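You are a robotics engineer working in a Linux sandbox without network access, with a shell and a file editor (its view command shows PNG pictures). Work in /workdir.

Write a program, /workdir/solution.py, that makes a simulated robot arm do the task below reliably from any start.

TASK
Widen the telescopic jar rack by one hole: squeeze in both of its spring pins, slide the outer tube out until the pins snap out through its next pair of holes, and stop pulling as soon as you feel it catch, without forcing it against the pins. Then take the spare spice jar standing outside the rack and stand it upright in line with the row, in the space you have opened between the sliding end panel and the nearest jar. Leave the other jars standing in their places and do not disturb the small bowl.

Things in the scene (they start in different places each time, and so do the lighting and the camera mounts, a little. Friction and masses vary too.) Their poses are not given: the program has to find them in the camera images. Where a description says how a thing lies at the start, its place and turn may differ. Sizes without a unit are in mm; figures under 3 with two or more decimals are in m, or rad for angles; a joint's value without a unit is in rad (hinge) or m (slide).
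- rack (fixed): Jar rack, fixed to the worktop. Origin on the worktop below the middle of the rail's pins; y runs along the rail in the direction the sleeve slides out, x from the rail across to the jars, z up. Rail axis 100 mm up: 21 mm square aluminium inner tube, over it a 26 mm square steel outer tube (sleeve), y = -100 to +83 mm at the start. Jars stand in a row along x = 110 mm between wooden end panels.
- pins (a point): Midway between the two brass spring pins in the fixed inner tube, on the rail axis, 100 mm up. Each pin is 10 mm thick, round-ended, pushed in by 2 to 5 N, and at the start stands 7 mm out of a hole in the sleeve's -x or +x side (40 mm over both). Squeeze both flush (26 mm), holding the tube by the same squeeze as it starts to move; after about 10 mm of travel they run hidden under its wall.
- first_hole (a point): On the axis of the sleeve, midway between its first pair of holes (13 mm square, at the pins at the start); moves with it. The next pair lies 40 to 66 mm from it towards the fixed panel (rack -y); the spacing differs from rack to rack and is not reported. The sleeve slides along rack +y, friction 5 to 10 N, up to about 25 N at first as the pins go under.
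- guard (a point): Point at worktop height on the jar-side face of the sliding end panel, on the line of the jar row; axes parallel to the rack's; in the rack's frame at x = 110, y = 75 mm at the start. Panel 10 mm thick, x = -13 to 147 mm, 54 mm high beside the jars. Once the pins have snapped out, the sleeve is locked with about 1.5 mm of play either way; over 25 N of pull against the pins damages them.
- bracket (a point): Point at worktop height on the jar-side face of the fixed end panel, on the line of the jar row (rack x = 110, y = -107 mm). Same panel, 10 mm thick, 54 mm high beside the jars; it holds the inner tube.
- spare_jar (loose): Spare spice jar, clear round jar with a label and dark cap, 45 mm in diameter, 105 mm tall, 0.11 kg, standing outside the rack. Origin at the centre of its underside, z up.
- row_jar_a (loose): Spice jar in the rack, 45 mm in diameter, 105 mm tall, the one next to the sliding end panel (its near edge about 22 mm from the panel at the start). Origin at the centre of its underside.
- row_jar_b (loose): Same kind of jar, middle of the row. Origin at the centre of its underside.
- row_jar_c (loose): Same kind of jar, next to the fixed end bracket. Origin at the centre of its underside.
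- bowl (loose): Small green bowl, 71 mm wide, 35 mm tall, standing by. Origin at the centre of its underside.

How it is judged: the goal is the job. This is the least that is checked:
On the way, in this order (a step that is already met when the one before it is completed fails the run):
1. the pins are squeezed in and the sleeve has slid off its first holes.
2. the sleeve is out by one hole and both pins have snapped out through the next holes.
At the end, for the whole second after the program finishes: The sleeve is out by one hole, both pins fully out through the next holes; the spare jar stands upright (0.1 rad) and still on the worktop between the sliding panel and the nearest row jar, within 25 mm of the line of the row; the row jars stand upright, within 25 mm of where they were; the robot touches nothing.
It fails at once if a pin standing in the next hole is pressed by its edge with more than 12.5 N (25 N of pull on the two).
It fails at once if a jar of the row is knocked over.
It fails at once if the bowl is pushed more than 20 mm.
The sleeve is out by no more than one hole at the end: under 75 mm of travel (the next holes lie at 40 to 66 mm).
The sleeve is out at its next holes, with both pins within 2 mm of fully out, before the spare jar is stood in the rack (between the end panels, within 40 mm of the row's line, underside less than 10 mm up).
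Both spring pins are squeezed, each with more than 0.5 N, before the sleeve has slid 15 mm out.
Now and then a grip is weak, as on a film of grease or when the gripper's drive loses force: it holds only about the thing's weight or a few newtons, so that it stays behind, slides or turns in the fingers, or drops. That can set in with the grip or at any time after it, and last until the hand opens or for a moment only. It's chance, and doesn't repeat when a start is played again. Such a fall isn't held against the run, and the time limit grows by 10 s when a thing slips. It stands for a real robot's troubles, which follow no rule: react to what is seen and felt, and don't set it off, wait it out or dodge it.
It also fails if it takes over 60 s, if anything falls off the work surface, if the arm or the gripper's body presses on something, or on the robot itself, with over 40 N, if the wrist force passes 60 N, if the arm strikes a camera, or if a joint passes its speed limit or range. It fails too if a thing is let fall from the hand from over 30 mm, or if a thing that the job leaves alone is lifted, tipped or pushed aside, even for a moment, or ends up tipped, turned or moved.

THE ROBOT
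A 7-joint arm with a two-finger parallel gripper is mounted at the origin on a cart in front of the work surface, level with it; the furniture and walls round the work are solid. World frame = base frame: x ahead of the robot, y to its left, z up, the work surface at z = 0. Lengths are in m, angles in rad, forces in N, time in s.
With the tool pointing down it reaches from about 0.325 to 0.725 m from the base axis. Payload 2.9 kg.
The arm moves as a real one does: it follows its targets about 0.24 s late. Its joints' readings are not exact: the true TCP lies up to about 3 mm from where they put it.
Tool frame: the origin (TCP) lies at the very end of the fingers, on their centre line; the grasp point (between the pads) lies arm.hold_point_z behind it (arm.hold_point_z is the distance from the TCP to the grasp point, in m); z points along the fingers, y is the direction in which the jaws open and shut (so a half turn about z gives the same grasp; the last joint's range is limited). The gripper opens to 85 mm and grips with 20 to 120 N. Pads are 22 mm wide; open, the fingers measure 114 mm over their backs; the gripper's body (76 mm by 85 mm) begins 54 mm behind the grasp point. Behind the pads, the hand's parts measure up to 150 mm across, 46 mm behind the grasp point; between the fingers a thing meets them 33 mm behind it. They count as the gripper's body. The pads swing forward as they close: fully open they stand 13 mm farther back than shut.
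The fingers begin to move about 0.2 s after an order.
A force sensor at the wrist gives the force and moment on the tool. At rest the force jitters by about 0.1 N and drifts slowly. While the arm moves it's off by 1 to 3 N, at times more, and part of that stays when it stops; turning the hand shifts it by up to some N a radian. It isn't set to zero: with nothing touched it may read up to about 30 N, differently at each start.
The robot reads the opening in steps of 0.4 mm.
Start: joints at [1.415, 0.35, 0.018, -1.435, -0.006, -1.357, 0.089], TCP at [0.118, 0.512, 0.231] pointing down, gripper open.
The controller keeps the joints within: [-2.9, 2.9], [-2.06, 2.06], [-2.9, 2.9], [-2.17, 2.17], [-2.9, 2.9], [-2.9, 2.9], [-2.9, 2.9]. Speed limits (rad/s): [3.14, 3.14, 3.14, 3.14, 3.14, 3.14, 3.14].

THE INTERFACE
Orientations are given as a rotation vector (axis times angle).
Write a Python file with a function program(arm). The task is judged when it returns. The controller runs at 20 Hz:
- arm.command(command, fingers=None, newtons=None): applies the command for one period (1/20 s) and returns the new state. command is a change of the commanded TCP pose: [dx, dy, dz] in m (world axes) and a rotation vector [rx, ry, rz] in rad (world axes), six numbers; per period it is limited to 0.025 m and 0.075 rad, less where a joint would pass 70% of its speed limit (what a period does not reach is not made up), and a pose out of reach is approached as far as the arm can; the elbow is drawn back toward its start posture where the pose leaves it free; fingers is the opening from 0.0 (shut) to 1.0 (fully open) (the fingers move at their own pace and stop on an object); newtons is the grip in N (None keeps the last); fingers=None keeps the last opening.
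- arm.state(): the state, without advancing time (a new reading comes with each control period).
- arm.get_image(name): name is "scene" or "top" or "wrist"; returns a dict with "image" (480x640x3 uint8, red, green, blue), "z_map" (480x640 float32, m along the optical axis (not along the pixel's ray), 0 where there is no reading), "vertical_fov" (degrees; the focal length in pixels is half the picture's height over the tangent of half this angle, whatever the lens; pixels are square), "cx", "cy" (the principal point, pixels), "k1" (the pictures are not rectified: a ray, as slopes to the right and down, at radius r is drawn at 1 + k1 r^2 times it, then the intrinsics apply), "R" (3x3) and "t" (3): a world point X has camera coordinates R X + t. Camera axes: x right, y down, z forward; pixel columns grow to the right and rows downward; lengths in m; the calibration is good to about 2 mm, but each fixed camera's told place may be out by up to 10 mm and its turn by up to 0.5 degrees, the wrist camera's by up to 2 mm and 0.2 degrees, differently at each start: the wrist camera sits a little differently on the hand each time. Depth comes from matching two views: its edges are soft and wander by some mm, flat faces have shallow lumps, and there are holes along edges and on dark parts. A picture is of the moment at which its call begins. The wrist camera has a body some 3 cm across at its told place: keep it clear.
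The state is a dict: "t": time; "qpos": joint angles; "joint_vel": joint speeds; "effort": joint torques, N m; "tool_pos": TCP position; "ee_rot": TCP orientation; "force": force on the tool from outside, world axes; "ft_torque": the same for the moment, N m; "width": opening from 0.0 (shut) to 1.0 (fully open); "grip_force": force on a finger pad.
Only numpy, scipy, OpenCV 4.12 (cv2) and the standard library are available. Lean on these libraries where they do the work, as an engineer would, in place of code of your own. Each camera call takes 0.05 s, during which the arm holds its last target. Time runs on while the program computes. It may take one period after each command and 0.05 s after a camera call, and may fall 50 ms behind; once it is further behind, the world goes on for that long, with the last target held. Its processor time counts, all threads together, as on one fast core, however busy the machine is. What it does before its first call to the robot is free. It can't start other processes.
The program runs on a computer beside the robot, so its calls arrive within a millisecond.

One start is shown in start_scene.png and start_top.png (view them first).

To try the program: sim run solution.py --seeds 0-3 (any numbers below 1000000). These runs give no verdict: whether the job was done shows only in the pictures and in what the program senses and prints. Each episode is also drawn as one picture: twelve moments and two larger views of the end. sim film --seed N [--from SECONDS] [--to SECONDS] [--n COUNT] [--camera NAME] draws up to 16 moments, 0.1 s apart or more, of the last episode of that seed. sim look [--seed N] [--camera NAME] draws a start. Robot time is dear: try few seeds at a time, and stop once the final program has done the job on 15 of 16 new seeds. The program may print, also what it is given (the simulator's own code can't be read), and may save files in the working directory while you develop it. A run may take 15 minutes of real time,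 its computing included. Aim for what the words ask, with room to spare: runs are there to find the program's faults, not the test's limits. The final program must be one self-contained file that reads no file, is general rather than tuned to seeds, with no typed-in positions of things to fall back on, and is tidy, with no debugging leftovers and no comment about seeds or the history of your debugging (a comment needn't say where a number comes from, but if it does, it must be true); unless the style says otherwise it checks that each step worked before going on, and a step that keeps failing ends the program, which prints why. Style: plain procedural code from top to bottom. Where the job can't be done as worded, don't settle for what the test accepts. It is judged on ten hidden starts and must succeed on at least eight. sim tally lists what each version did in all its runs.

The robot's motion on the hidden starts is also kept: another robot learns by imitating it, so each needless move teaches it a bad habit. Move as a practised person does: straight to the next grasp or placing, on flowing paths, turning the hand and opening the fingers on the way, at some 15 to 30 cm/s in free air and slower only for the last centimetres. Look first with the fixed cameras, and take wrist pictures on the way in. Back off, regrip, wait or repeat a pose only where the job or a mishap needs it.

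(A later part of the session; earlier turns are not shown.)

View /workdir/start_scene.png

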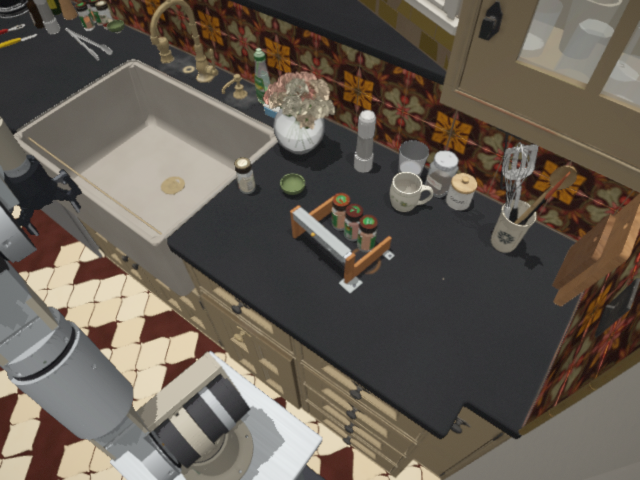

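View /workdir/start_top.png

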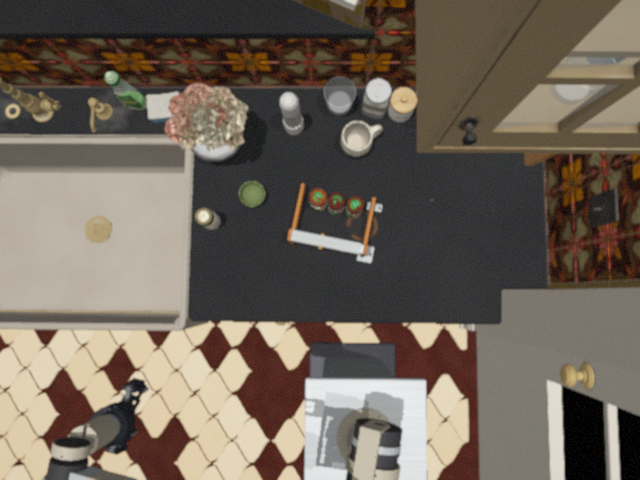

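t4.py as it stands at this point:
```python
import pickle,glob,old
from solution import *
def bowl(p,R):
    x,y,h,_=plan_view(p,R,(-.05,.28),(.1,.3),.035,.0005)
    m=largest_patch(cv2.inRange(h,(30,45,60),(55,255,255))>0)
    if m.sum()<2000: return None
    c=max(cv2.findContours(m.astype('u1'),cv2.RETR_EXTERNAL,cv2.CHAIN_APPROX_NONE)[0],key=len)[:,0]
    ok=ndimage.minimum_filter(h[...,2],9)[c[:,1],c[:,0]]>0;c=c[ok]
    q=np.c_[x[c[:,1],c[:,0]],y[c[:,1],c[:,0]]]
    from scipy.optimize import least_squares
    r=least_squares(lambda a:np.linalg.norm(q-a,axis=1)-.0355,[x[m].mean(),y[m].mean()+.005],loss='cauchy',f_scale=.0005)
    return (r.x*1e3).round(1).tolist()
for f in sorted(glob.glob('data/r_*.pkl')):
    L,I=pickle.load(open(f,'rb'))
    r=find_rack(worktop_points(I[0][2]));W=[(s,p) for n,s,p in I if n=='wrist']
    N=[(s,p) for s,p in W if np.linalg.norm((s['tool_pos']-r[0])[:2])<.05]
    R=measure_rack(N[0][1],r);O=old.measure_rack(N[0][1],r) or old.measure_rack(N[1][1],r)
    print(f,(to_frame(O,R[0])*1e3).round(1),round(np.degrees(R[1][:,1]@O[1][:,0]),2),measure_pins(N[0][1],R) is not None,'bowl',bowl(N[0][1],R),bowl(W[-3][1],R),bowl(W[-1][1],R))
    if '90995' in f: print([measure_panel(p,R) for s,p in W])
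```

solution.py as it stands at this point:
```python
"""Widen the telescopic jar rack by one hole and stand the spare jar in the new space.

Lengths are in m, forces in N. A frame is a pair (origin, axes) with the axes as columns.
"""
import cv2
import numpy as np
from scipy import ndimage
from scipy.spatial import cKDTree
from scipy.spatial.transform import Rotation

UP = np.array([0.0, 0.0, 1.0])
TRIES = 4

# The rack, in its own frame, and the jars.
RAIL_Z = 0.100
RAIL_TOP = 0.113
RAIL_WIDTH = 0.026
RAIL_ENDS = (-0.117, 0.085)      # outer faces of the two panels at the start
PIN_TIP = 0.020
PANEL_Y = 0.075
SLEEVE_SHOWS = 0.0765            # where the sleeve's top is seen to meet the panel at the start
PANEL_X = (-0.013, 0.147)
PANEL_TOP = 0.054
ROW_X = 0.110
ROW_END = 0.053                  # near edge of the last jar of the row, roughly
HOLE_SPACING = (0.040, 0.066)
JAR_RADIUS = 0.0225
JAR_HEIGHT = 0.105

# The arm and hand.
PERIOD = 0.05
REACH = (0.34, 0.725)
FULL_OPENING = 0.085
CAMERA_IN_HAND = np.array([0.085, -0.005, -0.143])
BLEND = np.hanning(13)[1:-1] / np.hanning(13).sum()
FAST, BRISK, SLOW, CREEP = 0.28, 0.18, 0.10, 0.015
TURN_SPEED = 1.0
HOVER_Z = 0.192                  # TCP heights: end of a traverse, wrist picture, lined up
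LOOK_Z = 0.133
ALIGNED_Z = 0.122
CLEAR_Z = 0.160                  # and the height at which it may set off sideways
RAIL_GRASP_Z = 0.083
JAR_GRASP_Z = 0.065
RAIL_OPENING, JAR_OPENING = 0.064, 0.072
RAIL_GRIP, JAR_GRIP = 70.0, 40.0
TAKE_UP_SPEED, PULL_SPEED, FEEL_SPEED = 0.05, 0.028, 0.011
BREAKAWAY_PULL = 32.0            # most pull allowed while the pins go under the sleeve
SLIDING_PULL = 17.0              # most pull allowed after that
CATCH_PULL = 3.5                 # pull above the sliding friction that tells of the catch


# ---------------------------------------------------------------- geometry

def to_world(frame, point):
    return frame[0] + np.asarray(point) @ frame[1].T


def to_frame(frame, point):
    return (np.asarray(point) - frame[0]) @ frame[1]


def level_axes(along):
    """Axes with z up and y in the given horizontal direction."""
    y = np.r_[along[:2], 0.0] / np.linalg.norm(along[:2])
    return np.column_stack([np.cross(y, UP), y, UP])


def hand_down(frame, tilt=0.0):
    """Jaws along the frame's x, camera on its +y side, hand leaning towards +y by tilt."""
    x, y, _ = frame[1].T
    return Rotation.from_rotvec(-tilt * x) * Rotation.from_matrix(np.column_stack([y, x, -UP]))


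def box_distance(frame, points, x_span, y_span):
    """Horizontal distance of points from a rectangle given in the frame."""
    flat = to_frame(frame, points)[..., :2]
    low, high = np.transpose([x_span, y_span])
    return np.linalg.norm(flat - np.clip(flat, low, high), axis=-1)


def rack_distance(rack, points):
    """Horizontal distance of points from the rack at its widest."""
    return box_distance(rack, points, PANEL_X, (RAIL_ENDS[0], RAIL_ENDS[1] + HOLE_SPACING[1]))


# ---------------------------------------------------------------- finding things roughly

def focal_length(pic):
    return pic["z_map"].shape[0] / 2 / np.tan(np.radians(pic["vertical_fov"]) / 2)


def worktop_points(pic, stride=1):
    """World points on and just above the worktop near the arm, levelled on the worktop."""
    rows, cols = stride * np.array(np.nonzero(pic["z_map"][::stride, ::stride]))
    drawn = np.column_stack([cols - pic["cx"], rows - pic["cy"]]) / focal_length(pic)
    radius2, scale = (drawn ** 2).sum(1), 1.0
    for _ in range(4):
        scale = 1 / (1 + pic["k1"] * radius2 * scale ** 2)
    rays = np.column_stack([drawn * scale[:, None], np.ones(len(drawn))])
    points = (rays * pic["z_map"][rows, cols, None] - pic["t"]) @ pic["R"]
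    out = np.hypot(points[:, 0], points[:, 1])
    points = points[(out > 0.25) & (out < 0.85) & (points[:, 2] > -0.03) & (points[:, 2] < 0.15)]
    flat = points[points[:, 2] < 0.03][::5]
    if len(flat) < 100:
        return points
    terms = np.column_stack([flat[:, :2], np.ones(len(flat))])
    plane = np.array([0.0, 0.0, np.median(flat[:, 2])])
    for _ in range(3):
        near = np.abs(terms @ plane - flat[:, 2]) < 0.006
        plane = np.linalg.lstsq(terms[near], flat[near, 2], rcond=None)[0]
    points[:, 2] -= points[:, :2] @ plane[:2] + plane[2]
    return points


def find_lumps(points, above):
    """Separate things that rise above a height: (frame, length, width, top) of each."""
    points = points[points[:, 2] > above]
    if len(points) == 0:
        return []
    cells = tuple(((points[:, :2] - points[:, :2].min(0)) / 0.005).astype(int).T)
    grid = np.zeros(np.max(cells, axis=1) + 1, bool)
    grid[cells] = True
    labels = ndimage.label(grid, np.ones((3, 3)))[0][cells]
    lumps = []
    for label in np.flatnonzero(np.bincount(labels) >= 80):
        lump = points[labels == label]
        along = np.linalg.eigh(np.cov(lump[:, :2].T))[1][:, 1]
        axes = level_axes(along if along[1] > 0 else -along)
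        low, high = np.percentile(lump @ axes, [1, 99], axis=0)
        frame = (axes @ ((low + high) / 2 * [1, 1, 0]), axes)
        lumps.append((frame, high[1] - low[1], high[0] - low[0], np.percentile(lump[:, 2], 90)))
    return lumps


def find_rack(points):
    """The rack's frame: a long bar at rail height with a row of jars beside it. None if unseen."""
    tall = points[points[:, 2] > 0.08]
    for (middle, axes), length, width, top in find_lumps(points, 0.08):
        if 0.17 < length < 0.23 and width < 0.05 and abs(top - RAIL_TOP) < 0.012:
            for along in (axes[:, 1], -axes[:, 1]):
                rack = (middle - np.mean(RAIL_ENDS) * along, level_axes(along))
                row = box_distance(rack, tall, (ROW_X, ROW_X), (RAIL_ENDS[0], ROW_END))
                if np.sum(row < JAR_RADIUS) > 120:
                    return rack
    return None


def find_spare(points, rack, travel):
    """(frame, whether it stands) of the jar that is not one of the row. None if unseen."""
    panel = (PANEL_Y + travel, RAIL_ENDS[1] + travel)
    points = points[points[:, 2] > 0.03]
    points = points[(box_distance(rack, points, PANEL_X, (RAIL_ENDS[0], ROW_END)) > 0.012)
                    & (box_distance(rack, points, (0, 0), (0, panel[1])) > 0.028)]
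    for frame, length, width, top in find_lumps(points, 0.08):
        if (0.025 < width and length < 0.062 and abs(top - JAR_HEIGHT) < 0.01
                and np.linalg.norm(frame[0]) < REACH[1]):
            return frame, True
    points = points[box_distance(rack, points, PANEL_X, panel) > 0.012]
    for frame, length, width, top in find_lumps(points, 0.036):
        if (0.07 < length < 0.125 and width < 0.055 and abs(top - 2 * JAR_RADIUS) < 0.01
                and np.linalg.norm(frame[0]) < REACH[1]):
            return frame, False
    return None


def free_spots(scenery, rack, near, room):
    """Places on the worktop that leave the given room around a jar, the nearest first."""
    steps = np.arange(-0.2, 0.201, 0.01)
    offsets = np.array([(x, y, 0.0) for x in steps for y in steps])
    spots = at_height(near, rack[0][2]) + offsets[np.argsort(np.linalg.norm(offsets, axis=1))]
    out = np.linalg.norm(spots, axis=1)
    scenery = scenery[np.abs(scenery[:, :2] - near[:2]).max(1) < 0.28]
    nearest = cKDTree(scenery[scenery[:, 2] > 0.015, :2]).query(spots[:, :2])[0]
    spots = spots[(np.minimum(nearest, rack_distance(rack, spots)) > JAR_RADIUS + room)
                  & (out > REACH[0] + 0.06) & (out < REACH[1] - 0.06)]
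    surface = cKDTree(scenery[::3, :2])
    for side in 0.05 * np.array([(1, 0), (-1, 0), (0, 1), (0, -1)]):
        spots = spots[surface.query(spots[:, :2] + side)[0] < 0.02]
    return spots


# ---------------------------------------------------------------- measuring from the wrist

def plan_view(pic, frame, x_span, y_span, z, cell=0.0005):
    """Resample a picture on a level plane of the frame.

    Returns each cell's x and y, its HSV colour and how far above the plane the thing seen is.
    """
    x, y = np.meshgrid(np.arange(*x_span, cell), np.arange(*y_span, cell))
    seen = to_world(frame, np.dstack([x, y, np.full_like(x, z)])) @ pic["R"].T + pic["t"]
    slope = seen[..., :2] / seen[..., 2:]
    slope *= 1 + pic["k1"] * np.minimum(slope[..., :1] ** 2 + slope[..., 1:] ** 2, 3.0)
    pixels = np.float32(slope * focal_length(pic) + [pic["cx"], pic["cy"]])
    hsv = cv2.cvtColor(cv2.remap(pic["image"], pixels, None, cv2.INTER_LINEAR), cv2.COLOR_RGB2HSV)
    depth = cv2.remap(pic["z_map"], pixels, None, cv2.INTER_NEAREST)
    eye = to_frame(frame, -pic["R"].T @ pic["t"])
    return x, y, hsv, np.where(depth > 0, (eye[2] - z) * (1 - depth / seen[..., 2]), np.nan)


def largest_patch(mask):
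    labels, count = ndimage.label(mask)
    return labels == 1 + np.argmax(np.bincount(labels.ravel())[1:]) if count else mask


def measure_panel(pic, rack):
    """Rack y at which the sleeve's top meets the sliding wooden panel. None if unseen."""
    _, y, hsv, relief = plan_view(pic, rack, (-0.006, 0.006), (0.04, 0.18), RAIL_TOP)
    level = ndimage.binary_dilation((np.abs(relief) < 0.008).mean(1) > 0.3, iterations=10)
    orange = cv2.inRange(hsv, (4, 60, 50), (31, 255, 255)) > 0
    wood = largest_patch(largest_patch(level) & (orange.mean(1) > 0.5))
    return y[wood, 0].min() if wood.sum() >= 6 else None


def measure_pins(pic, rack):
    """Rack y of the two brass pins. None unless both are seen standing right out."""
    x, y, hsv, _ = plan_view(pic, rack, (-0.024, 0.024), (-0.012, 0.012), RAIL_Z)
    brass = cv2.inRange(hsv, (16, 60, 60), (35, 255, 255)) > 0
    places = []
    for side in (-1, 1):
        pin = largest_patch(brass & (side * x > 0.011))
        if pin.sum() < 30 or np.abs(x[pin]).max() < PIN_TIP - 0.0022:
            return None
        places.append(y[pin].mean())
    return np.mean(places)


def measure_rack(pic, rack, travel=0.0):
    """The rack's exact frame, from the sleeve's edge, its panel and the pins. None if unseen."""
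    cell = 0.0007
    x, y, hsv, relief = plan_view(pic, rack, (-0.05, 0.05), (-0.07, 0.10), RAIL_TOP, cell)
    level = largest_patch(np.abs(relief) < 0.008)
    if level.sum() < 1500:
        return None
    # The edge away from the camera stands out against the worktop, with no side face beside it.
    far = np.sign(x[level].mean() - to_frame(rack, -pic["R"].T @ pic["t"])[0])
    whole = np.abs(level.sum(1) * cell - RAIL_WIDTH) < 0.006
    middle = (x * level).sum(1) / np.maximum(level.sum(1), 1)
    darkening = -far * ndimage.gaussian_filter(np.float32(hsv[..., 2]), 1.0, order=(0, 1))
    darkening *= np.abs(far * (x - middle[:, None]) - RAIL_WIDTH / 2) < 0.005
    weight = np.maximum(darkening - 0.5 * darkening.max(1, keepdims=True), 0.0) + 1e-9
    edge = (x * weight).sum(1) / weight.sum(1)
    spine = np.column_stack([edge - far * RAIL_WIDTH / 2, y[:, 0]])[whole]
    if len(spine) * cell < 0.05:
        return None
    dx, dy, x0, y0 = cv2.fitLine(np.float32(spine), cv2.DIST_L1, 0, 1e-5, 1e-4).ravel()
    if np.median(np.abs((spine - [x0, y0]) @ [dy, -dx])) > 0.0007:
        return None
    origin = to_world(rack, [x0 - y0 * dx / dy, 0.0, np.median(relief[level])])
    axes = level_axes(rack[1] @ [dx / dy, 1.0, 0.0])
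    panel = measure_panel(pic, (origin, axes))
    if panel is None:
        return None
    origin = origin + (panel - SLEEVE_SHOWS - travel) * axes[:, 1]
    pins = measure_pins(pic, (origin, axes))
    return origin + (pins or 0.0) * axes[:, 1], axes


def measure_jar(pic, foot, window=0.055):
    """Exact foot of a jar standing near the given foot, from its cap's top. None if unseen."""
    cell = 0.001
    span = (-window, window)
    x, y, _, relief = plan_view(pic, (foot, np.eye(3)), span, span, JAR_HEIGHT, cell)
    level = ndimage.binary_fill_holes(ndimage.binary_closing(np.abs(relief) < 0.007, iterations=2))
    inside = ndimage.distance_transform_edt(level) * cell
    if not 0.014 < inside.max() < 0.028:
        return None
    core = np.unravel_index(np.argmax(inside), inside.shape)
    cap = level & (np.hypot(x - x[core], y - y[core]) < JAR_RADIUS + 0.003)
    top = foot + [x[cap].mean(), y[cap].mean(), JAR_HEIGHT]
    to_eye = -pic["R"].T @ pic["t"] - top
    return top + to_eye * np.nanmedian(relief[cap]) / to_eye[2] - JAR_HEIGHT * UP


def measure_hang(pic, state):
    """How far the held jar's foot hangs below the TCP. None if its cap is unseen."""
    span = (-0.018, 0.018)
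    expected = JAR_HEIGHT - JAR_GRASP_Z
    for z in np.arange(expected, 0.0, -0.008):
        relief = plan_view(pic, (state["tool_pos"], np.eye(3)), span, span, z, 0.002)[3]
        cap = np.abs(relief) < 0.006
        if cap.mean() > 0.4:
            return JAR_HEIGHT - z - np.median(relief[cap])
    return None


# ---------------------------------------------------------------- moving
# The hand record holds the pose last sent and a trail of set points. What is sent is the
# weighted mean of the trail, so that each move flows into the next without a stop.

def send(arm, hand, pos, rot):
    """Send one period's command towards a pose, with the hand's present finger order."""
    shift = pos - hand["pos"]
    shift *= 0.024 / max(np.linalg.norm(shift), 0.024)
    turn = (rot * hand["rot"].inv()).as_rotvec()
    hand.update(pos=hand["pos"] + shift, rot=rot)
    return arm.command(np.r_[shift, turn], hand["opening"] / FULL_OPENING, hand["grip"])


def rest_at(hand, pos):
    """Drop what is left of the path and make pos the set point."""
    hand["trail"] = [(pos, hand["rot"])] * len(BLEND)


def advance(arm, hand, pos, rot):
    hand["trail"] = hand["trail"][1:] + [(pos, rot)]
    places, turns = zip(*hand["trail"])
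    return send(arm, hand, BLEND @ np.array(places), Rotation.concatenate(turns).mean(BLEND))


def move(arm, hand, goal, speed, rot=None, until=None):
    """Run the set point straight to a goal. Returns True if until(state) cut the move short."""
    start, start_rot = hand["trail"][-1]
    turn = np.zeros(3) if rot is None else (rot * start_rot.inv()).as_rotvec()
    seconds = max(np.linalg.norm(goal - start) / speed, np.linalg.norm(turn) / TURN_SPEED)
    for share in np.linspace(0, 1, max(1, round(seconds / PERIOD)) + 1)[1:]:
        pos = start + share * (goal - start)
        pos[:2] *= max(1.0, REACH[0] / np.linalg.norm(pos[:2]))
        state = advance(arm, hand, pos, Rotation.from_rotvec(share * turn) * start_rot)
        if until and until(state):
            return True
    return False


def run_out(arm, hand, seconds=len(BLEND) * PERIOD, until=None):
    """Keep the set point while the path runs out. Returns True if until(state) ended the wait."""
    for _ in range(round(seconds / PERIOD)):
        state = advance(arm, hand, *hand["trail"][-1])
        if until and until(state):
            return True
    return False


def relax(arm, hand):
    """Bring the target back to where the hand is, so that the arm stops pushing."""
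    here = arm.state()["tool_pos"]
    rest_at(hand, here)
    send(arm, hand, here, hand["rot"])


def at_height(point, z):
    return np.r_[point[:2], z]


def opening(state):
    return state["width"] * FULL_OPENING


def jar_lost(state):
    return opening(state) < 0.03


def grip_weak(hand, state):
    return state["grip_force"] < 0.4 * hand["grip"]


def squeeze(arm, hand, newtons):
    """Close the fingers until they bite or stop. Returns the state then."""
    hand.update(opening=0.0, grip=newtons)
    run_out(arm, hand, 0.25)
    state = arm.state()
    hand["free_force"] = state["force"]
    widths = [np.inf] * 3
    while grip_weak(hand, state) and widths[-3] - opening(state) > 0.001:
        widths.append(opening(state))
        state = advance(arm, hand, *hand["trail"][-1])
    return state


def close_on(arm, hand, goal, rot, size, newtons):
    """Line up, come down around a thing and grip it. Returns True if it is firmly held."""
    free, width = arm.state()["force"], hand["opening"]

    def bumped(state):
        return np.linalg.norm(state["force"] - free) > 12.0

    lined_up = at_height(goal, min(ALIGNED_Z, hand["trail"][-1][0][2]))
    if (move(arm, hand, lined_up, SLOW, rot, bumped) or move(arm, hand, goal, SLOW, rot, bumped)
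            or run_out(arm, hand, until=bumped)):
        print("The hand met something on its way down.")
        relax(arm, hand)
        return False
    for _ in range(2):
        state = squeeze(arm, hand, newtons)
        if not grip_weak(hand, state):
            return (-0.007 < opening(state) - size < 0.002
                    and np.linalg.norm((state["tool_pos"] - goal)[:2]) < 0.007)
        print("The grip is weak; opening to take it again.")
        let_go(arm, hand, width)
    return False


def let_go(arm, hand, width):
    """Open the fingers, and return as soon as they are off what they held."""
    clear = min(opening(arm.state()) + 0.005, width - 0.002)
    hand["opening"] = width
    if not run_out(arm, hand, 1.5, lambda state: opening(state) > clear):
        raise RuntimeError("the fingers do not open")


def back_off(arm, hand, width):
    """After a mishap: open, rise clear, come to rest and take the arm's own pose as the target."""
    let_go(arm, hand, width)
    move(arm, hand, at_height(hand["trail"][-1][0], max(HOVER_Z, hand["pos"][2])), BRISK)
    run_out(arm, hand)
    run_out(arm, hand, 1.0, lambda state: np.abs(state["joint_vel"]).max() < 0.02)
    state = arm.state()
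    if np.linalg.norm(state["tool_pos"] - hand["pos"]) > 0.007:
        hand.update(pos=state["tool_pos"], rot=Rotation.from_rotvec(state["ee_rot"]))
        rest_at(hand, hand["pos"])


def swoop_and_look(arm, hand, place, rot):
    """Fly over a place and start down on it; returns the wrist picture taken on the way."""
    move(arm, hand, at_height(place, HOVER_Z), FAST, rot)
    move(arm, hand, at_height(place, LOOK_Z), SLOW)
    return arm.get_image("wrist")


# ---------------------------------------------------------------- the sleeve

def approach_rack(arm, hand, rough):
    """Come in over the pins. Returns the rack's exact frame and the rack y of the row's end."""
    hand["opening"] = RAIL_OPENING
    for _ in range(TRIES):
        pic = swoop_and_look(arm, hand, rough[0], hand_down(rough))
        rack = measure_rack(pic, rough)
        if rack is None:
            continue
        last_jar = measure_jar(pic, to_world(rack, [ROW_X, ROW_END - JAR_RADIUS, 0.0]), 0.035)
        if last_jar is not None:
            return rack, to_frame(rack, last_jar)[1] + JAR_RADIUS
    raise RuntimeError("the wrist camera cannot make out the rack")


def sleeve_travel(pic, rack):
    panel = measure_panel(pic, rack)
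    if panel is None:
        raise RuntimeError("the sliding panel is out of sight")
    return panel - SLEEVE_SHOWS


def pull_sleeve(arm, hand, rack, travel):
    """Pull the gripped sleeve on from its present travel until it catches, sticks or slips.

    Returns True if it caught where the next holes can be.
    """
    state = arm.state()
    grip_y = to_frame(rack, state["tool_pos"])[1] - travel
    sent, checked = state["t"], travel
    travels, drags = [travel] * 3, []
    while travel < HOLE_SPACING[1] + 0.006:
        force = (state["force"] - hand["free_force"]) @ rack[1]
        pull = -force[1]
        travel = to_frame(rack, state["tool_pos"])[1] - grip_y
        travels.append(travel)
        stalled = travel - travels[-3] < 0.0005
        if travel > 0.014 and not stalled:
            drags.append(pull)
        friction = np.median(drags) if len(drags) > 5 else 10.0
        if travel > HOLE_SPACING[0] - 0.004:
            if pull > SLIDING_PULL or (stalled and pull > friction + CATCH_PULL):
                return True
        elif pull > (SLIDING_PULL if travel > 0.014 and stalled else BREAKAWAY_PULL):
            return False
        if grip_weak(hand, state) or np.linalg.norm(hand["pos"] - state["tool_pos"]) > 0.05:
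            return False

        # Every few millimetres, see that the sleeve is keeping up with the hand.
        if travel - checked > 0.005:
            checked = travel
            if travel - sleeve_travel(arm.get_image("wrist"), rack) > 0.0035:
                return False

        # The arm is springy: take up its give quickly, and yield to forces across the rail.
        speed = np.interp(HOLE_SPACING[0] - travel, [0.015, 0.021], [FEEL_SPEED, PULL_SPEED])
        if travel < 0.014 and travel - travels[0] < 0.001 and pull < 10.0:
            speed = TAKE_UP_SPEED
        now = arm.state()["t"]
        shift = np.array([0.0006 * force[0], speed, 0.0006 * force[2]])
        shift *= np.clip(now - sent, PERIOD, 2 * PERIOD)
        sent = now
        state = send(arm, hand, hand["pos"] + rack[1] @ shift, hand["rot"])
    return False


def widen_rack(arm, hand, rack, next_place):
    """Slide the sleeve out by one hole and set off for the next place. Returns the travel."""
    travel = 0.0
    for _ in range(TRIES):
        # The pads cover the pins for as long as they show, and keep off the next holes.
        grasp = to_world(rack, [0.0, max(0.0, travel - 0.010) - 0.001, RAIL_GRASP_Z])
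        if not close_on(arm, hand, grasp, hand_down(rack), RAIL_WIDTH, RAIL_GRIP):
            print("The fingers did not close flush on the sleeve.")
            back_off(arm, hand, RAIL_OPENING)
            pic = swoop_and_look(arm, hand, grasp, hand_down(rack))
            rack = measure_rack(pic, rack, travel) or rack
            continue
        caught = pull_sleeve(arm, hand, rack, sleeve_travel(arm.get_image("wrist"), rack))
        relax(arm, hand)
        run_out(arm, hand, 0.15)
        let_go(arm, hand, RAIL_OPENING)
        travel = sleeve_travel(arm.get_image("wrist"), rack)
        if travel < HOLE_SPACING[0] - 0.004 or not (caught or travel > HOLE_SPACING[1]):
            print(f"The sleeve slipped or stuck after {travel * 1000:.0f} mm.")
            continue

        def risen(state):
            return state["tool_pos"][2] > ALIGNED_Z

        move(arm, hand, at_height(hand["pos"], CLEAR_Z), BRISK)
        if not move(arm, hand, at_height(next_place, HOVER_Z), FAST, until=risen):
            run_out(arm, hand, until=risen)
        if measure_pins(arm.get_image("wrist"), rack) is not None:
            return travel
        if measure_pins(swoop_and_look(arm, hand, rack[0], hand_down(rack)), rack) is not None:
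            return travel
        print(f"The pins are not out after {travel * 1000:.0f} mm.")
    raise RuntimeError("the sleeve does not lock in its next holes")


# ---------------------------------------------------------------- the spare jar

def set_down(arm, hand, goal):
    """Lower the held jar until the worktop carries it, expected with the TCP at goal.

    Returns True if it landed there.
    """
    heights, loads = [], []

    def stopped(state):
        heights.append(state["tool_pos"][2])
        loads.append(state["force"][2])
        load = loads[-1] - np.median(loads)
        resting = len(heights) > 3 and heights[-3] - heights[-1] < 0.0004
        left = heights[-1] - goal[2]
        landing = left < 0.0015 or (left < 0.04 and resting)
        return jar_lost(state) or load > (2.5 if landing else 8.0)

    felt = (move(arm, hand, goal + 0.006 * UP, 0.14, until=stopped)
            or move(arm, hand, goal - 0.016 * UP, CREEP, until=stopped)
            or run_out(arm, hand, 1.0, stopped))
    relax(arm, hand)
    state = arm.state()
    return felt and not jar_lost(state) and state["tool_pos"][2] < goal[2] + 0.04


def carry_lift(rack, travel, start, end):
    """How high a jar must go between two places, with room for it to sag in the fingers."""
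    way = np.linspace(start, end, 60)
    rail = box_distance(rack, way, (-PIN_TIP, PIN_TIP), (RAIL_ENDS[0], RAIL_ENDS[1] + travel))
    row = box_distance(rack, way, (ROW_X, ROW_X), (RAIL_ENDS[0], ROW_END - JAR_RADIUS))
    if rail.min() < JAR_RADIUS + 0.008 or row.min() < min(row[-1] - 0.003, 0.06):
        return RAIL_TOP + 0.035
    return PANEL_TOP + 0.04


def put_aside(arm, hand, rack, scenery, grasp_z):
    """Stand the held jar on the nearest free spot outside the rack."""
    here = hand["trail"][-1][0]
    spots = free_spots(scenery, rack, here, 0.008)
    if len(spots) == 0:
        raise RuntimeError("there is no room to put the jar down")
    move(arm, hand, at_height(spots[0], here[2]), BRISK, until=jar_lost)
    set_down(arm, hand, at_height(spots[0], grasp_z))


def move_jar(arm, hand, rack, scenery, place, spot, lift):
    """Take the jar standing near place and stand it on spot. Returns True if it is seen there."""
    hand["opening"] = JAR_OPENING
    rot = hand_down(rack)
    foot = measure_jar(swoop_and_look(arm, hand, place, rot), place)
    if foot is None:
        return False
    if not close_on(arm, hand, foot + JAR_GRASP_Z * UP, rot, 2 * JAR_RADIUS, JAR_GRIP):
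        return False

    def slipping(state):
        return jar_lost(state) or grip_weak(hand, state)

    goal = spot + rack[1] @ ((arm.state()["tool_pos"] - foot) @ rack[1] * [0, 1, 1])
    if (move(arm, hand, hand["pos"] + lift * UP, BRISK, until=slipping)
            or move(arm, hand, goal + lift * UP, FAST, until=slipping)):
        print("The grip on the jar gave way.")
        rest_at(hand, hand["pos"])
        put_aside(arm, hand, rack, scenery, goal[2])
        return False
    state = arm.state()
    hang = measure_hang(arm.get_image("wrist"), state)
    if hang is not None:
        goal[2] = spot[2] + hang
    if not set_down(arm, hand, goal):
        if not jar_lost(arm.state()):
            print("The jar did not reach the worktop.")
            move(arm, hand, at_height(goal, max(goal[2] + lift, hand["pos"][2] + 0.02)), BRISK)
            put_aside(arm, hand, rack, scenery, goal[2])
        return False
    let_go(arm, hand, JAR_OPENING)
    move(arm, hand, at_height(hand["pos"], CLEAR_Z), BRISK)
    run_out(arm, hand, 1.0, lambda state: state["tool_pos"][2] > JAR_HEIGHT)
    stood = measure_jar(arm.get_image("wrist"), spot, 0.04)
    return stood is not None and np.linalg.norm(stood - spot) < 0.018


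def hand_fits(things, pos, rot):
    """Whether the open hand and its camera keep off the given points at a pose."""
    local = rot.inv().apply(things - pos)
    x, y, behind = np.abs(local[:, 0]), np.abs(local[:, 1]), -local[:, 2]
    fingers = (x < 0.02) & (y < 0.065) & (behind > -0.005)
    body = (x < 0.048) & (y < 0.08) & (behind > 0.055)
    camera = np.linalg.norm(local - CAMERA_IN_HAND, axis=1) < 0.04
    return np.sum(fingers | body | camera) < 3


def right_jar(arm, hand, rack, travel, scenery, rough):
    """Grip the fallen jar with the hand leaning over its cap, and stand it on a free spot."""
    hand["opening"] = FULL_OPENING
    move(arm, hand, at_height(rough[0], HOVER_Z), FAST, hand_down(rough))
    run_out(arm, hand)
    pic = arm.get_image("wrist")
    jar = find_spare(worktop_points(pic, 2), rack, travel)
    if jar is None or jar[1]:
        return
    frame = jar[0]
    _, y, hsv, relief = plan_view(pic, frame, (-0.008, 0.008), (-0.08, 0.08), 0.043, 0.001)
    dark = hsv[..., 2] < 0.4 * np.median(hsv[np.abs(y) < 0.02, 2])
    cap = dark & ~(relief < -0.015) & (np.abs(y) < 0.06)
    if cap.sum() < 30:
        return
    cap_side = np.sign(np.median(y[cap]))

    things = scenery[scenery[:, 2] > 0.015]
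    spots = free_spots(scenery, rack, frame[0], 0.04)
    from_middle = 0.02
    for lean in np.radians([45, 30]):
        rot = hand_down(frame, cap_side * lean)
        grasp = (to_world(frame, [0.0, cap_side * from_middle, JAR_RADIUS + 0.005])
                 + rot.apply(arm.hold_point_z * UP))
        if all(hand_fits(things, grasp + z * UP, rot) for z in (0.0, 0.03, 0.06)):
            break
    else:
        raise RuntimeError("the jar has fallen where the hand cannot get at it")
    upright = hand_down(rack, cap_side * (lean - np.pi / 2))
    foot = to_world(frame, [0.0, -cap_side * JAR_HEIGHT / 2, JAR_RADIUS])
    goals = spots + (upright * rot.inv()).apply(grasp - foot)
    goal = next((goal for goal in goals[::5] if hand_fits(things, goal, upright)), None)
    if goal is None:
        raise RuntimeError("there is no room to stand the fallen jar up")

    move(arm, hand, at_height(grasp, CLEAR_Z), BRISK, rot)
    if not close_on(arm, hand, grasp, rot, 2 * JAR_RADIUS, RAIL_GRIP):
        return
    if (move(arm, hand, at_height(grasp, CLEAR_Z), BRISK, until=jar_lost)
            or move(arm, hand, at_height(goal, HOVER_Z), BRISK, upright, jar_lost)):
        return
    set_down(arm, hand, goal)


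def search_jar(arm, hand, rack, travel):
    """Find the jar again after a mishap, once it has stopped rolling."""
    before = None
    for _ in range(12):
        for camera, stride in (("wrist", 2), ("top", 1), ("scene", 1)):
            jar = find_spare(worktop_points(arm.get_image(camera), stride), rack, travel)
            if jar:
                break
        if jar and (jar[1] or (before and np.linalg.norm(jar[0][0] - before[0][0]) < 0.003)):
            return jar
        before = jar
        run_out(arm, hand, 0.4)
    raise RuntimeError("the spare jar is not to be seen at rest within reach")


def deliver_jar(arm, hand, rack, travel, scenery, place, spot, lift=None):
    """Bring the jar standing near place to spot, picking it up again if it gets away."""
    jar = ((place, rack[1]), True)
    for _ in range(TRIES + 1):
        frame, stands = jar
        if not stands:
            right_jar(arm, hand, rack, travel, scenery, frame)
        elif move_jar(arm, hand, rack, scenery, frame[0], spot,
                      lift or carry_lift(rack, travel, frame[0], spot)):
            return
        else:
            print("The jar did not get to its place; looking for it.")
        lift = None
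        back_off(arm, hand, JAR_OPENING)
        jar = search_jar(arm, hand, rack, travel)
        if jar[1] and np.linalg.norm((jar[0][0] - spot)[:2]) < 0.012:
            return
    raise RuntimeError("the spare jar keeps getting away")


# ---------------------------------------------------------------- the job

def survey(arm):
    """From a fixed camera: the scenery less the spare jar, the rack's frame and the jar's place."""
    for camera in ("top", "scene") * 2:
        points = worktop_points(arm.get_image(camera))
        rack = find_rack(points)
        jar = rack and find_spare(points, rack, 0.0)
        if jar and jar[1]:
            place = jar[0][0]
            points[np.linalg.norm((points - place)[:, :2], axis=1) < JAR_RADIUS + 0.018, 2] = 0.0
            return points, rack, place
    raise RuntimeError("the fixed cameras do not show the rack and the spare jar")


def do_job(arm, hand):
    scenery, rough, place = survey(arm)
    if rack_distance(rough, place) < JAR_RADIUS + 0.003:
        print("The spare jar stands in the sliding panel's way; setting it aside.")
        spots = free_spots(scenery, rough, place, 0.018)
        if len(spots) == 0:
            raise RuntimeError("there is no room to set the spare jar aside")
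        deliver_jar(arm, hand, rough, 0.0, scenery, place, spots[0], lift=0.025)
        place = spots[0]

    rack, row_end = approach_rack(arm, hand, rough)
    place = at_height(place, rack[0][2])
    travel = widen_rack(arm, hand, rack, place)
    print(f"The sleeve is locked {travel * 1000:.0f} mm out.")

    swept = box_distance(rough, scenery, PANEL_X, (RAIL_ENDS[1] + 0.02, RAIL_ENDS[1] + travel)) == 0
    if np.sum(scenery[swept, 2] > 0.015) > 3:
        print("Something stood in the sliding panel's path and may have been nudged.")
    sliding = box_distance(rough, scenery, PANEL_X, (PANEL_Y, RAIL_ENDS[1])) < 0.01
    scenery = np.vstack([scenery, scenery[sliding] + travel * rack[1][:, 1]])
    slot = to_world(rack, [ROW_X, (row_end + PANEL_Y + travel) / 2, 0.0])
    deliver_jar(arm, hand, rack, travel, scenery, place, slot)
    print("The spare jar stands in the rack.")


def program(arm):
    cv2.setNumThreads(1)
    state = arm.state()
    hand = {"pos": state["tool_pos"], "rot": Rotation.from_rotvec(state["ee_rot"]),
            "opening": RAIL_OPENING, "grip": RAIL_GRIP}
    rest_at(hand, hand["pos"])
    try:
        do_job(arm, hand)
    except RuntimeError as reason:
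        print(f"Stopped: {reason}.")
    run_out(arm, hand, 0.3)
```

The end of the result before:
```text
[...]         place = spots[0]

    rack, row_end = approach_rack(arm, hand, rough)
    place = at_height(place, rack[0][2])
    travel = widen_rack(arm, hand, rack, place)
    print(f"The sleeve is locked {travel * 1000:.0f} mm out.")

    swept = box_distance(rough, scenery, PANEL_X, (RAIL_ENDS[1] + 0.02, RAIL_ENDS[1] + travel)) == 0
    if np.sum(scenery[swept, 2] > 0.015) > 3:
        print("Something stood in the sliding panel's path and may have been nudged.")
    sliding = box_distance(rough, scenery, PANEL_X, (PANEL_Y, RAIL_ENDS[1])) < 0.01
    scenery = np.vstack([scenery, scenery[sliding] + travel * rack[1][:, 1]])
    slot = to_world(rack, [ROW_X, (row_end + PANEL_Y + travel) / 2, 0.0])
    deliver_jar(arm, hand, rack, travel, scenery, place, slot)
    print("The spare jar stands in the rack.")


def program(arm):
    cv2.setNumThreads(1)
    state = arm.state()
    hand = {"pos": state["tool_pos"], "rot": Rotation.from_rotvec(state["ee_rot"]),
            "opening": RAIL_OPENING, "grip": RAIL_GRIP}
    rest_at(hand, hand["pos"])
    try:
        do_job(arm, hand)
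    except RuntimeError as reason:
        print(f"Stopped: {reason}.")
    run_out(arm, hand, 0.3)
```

```bash
cd /workdir; python3 - <<'E'
s=open('solution.py').read()
def rep(a,b):
    global s
    assert s.count(a)==1,a
    s=s.replace(a,b)
rep("""        print(f"Stopped: {reason}.")
""","""        print(f"Stopped: {reason}.")
        relax(arm, hand)
""")
rep("rack_distance(rough, place) < JAR_RADIUS + 0.003","rack_distance(rough, place) < JAR_RADIUS + 0.005")
rep("""    swept = box_distance(rough, scenery, PANEL_X, (RAIL_ENDS[1] + 0.02, RAIL_ENDS[1] + travel)) == 0
""","""    swept = box_distance(rough, scenery, PANEL_X, RAIL_ENDS[1] + np.array([0.02, travel])) == 0
""")
open('solution.py','w').write(s)
E
rm data/r_*; cat solution.py rec.py > dev.py; sim run dev.py --seeds 100-107 | tee run.log; python3 audit.py $(grep data/r_ run.log)
```

```text
seed 100: ran (19.9 s)
  peaks (forces smoothed over 0.04 s; joint_speed as a share of its limit): {'wrist_N': 16.93, 'joint_speed': 0.26}
  printed:
    The sleeve is locked 67 mm out.
    The spare jar stands in the rack.
    data/r_99404.pkl
seed 101: ran (17.25 s)
  peaks (forces smoothed over 0.04 s; joint_speed as a share of its limit): {'wrist_N': 20.26, 'joint_speed': 0.29}
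  printed:
    The sleeve is locked 49 mm out.
    The spare jar stands in the rack.
    data/r_51444.pkl
seed 102: ran (18.9 s)
  peaks (forces smoothed over 0.04 s; joint_speed as a share of its limit): {'wrist_N': 19.64, 'joint_speed': 0.31}
  printed:
    The sleeve is locked 59 mm out.
    The spare jar stands in the rack.
    data/r_70334.pkl
seed 103: ran (19.2 s)
  peaks (forces smoothed over 0.04 s; joint_speed as a share of its limit): {'wrist_N': 19.27, 'joint_speed': 0.3}
  printed:
    The sleeve is locked 64 mm out.
    The spare jar stands in the rack.
    data/r_15905.pkl
seed 104: ran (18.55 s)
  peaks (forces smoothed over 0.04 s; joint_speed as a share of its limit): {'wrist_N': 18.19, 'joint_speed': 0.29}
  printed:
    The sleeve is locked 51 mm out.
    The spare jar stands in the rack.
    data/r_61405.pkl
seed 105: ran (18.45 s)
  peaks (forces smoothed over 0.04 s; joint_speed as a share of its limit): {'wrist_N': 25.8, 'joint_speed': 0.24}
  printed:
    The sleeve is locked 52 mm out.
    The spare jar stands in the rack.
    data/r_45589.pkl
seed 106: ran (19.85 s)
  peaks (forces smoothed over 0.04 s; joint_speed as a share of its limit): {'wrist_N': 23.88, 'joint_speed': 0.33}
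  printed:
    The sleeve is locked 66 mm out.
    The spare jar stands in the rack.
    data/r_29876.pkl
seed 107: ran (19.05 s)
  peaks (forces smoothed over 0.04 s; joint_speed as a share of its limit): {'wrist_N': 26.92, 'joint_speed': 0.33}
  printed:
    The sleeve is locked 54 mm out.
    The spare jar stands in the rack.
    data/r_72182.pkl
seed 100 drawn, picture: /workdir/pics/film_32_100.png
seed 101 drawn, picture: /workdir/pics/film_32_101.png
seed 102 drawn, picture: /workdir/pics/film_32_102.png
seed 103 drawn, picture: /workdir/pics/film_32_103.png
seed 104 drawn, picture: /workdir/pics/film_32_104.png
seed 105 drawn, picture: /workdir/pics/film_32_105.png
seed 106 drawn, picture: /workdir/pics/film_32_106.png
seed 107 drawn, picture: /workdir/pics/film_32_107.png
8 run
99404 pins0 True pan0 76.5 grip [ 0.2 -2.1] break 18 fr 8.3 catch 12.8 cross 8,13 trav 66.6/66.5 press 7 jar x 110 gaps 21 21 bowlgap None tail [1.0, 1.7, 3.6, 1.4, -0.0, -0.0, 0.0, -0.0, -0.0, -0.0, -0.0, -0.0, -0.0, -0.0]
51444 pins0 True pan0 76.5 grip [ 0.6 -1.7] break 18 fr 7.6 catch 13.3 cross 9,15 trav 49.0/49.0 press 4 jar x 110 gaps 12 13 bowlgap None tail [0.7, 2.5, 3.1, 1.3, 0.2, 0.8, 0.0, 0.0, -0.0, -0.0, 0.0, 0.0, -0.0, -0.0]
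70334 pins0 True pan0 76.0 grip [ 1.1 -1.5] break 16 fr 6.7 catch 12.3 cross 11,17 trav 59.1/59.0 press 11 jar x 110 gaps 17 17 bowlgap None tail [0.8, 1.1, 2.0, 2.8, 0.3, 1.0, 0.2, 0.0, 0.0, 0.0, -0.0, -0.0, -0.0, 0.0]
15905 pins0 True pan0 76.5 grip [-0.1 -1.4] break 15 fr 7.0 catch 11.9 cross 7,19 trav 63.6/63.5 press 15 jar x 110 gaps 19 20 bowlgap 11 tail [0.7, 1.0, 4.6, 1.4, 0.1, -0.0, -0.0, 0.1, 0.5, 0.2, 0.0, -0.0, 0.0, 0.0]
61405 pins0 True pan0 76.5 grip [ 1.2 -1.4] break 16 fr 7.2 catch 11.9 cross 4,17 trav 51.1/51.0 press 17 jar x 110 gaps 13 13 bowlgap None tail [0.8, 1.2, 4.4, 1.1, 0.0, 0.0, 0.2, 0.6, 0.1, 0.0, 0.0, 0.0, -0.0, -0.0]
45589 pins0 True pan0 76.5 grip [-1.2 -1.9] break 16 fr 7.5 catch 12.6 cross 12,24 trav 51.7/52.0 press 9 jar x 111 gaps 12 15 bowlgap 3 tail [0.8, 1.2, 2.8, 2.2, 0.7, 0.7, -0.0, 0.0, -0.0, -0.0, -0.0, 0.0, -0.0, -0.0]
29876 pins0 True pan0 76.0 grip [ 0.6 -1.6] break 16 fr 7.5 catch 13.1 cross 12,17 trav 66.4/66.5 press 16 jar x 110 gaps 22 21 bowlgap None tail [0.6, 0.8, 1.1, 2.0, 3.1, -0.0, 0.5, 0.6, 0.0, 0.0, -0.0, 0.0, -0.0, -0.0]
72182 pins0 True pan0 76.0 grip [ 0.4 -1.9] break 17 fr 7.3 catch 13.2 cross 14,15 trav 54.1/54.5 press 11 jar x 111 gaps 14 16 bowlgap None tail [0.8, 1.0, 1.6, 2.7, 0.9, 0.2, 0.9, 0.1, -0.0, -0.0, 0.0, 0.0, 0.0, -0.0]
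```

```bash
cd /workdir; sim run solution.py --seeds 108-115 | tee run2.log; python3 - <<'E'
import cv2,numpy as np
fs=[l.split()[-1] for f in('run.log','run2.log') for l in open(f) if 'picture' in l]
T=[]
for f in fs:
    a=cv2.imread(f)[675:];t=np.hstack([a[60:400,80:440],a[60:400,760:1040]]);cv2.putText(t,f[-7:-4],(5,25),0,.8,(0,255,255),2);T.append(t)
T+=[T[0]*0]*2
cv2.imwrite('z.png',np.vstack([np.hstack(T[i:i+3]) for i in range(0,18,3)]))
E
```

View /workdir/z.png

```text
seed 108: ran (17.7 s)
  peaks (forces smoothed over 0.04 s; joint_speed as a share of its limit): {'wrist_N': 17.48, 'joint_speed': 0.27}
  printed:
    The sleeve is locked 47 mm out.
    The spare jar stands in the rack.
seed 109: ran (18.1 s)
  peaks (forces smoothed over 0.04 s; joint_speed as a share of its limit): {'wrist_N': 18.46, 'joint_speed': 0.28}
  printed:
    The sleeve is locked 57 mm out.
    The spare jar stands in the rack.
seed 110: ran (16.5 s)
  peaks (forces smoothed over 0.04 s; joint_speed as a share of its limit): {'wrist_N': 19.19, 'joint_speed': 0.25}
  printed:
    The sleeve is locked 47 mm out.
    The spare jar stands in the rack.
seed 111: ran (19.75 s)
  peaks (forces smoothed over 0.04 s; joint_speed as a share of its limit): {'wrist_N': 24.17, 'joint_speed': 0.33}
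  printed:
    The sleeve is locked 61 mm out.
    The spare jar stands in the rack.
seed 112: ran (17.2 s)
  peaks (forces smoothed over 0.04 s; joint_speed as a share of its limit): {'wrist_N': 24.02, 'joint_speed': 0.25}
  printed:
    The sleeve is locked 43 mm out.
    The spare jar stands in the rack.
seed 113: ran (19.85 s)
  peaks (forces smoothed over 0.04 s; joint_speed as a share of its limit): {'wrist_N': 24.28, 'joint_speed': 0.32}
  printed:
    The sleeve is locked 53 mm out.
    The spare jar stands in the rack.
seed 114: ran (19.2 s)
  peaks (forces smoothed over 0.04 s; joint_speed as a share of its limit): {'wrist_N': 22.94, 'joint_speed': 0.31}
  printed:
    The sleeve is locked 57 mm out.
    The spare jar stands in the rack.
seed 115: ran (17.6 s)
  peaks (forces smoothed over 0.04 s; joint_speed as a share of its limit): {'wrist_N': 22.98, 'joint_speed': 0.35}
  printed:
    The sleeve is locked 41 mm out.
    The spare jar stands in the rack.
seed 108 drawn, picture: /workdir/pics/film_40_108.png
seed 109 drawn, picture: /workdir/pics/film_40_109.png
seed 110 drawn, picture: /workdir/pics/film_40_110.png
seed 111 drawn, picture: /workdir/pics/film_40_111.png
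seed 112 drawn, picture: /workdir/pics/film_40_112.png
seed 113 drawn, picture: /workdir/pics/film_40_113.png
seed 114 drawn, picture: /workdir/pics/film_40_114.png
seed 115 drawn, picture: /workdir/pics/film_40_115.png
8 run
```

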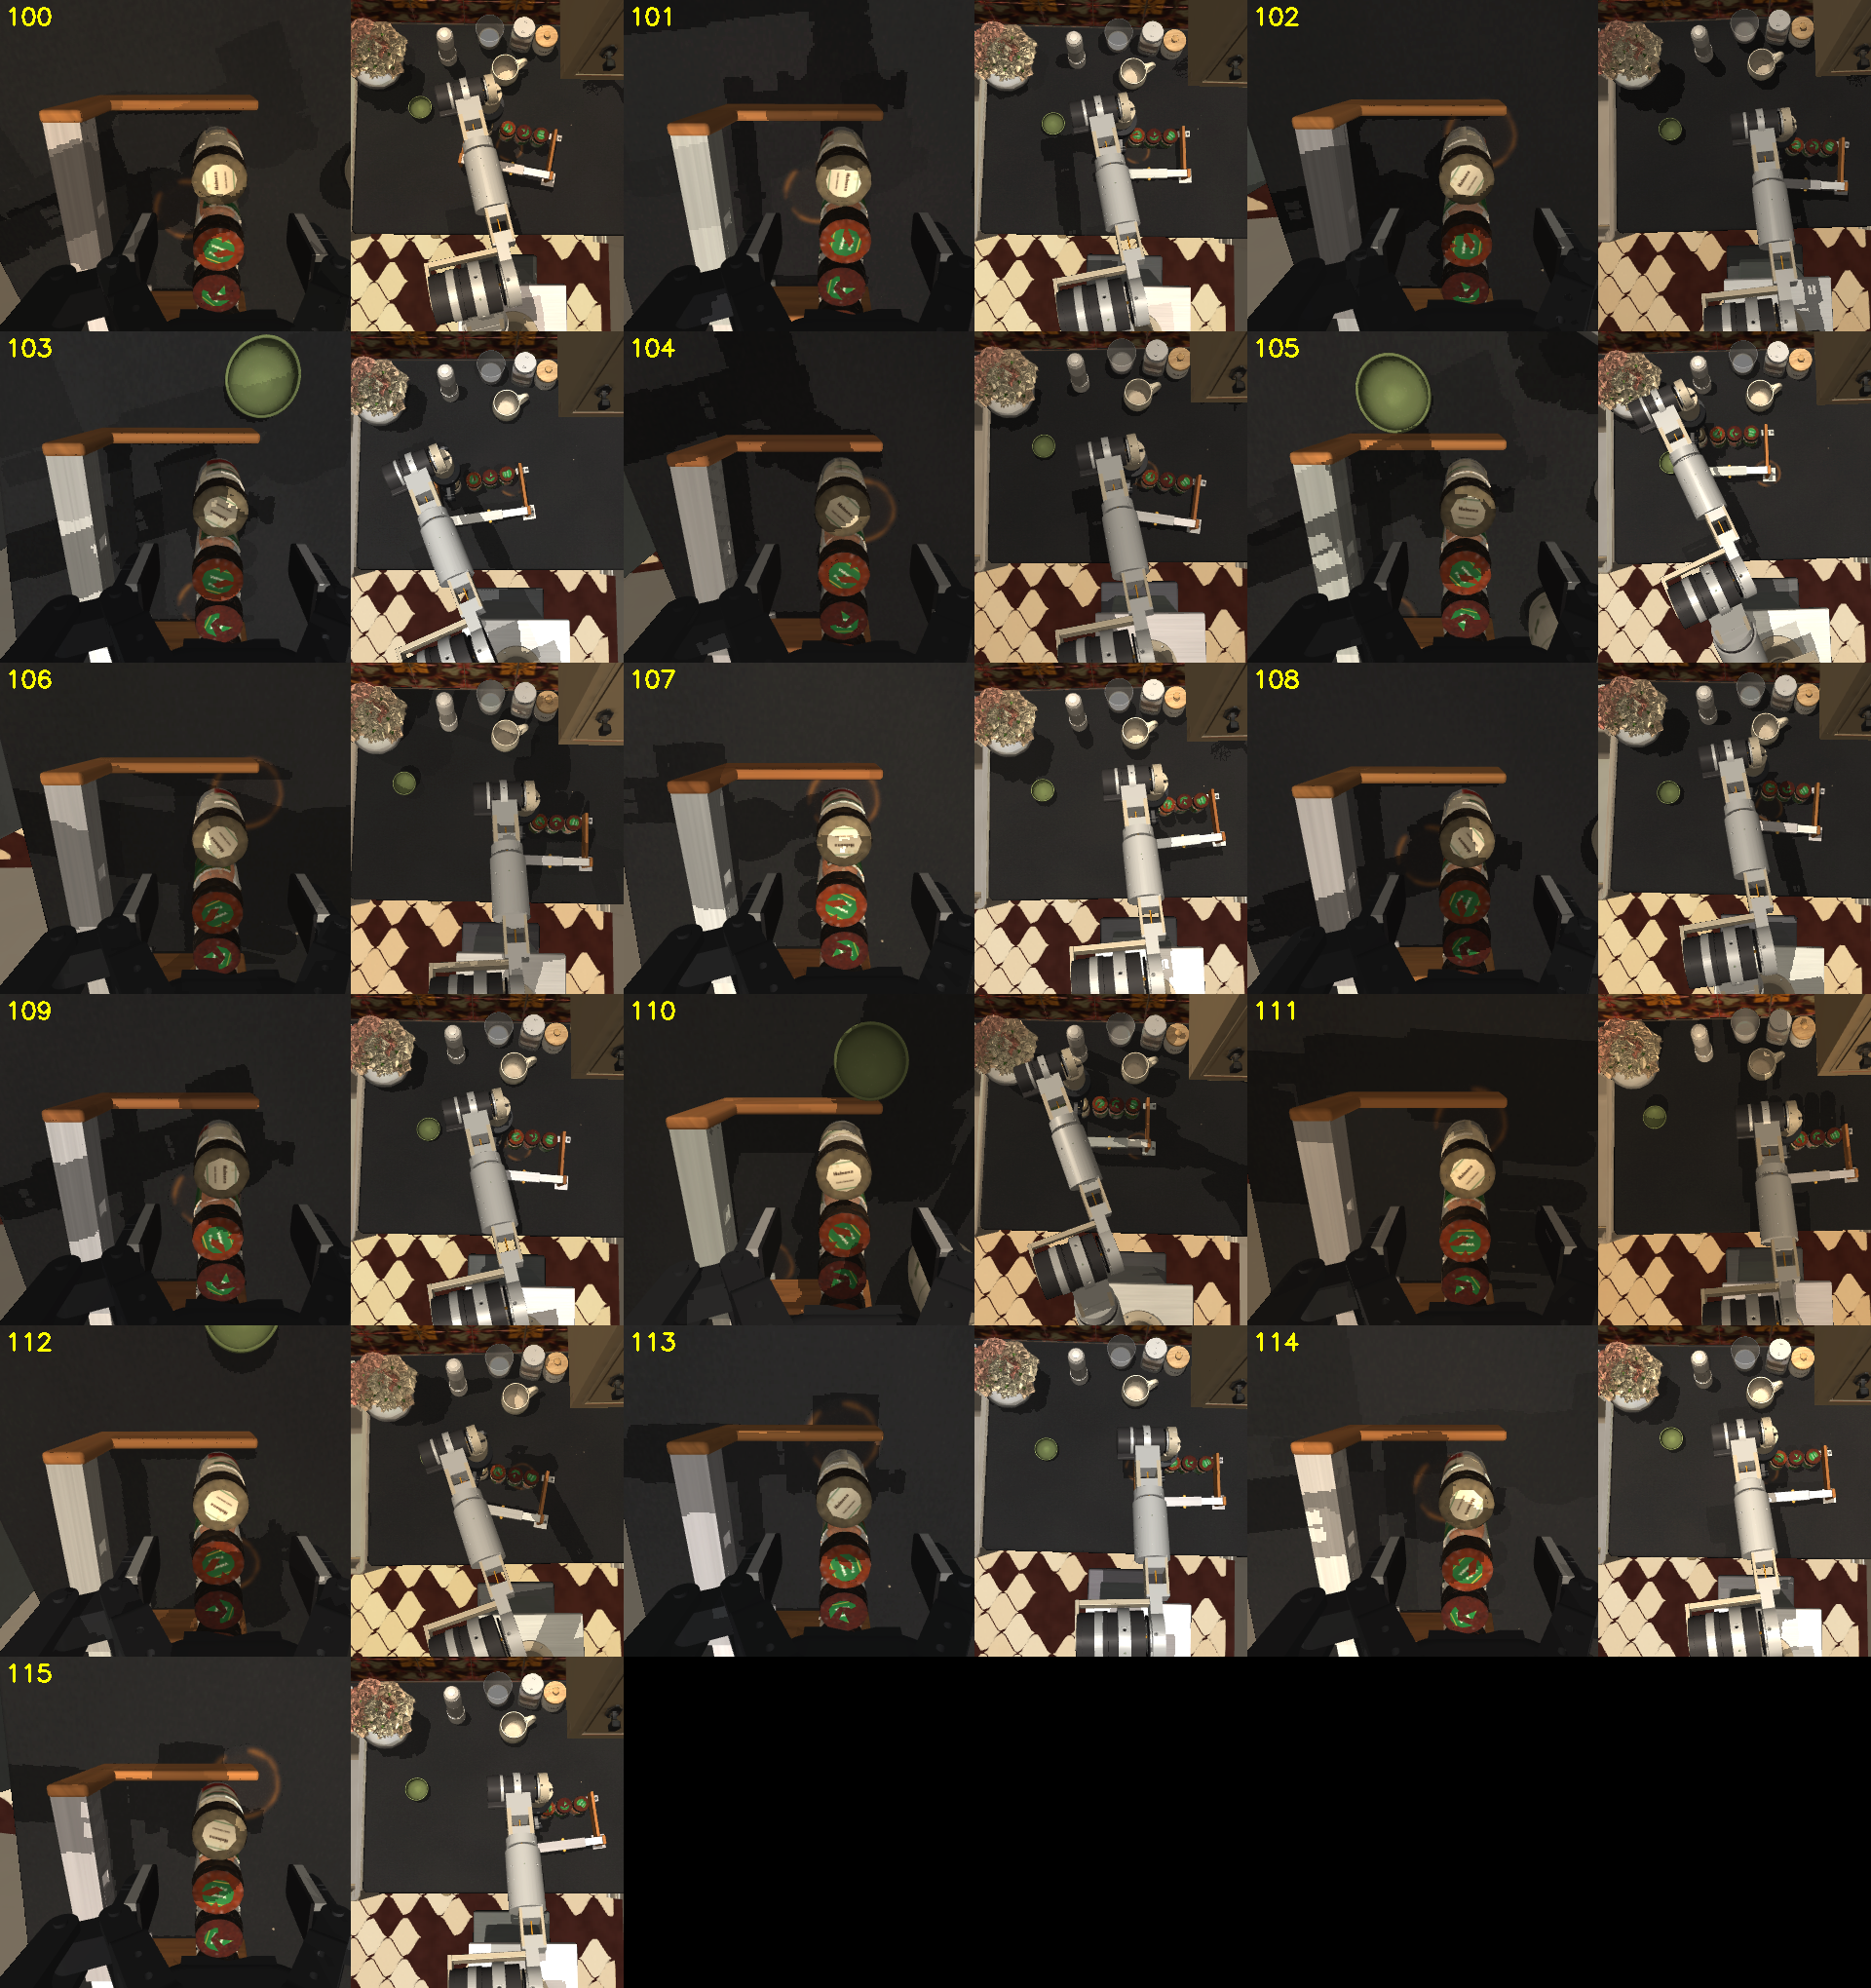

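```bash
cd /workdir; python3 t4.py 2>&1 | grep -E "45589|15905"; sim film --seed 110 --from 0 --to 16.4 --n 2 --camera scene;  sim film --seed 110 --from 5.5 --to 8.5 --n 12 --camera wrist; sim tally | tail -20; grep -nE "seed|open\(|pickle" solution.py; awk 'length>101' solution.py; ls pics | grep part
```

```text
data/r_15905.pkl [0.1 0.  0. ] -0.13 True bowl [144.8, 197.3] [149.4, 195.2] [148.4, 194.8]
data/r_45589.pkl [ 0.2 -0.   0. ] -0.11 True bowl [41.8, 175.1] [43.1, 180.7] [43.2, 175.1]
picture: /workdir/pics/part_2_110.png
picture: /workdir/pics/part_3_110.png
version 1, grab.py: 8 runs, on seeds 0-7; peak wrist force 0 N, highest fall 0 mm, largest shift of a thing to be left alone 0 mm
version 2, e1.py: 1 runs, on seeds 4; peak wrist force 1 N, highest fall 0 mm, largest shift of a thing to be left alone 0 mm
version 3, e2.py: 1 runs, on seeds 0; peak wrist force 21 N, highest fall 0 mm, largest shift of a thing to be left alone 0 mm
version 4, dev.py: 3 runs, on seeds 1,4,17; peak wrist force 22 N, highest fall 0 mm, largest shift of a thing to be left alone 0 mm
version 5, dev.py: 8 runs, on seeds 8-9,11,14,16,22,25,33; peak wrist force 27 N, highest fall 0 mm, largest shift of a thing to be left alone 14 mm
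version 6, fault_drop.py: 2 runs, on seeds 2,6; peak wrist force 20 N, highest fall 740 mm, largest shift of a thing to be left alone 0 mm
version 7, fault_weak.py: 1 runs, on seeds 5; peak wrist force 18 N, highest fall 0 mm, largest shift of a thing to be left alone 0 mm
version 8, dev.py: 8 runs, on seeds 100-107; peak wrist force 27 N, highest fall 0 mm, largest shift of a thing to be left alone 0 mm
version 9, solution.py as it stands: 8 runs, on seeds 108-115; peak wrist force 24 N, highest fall 0 mm, largest shift of a thing to be left alone 0 mm
part_0_2.png
part_1_6.png
part_2_110.png
part_3_110.png
```

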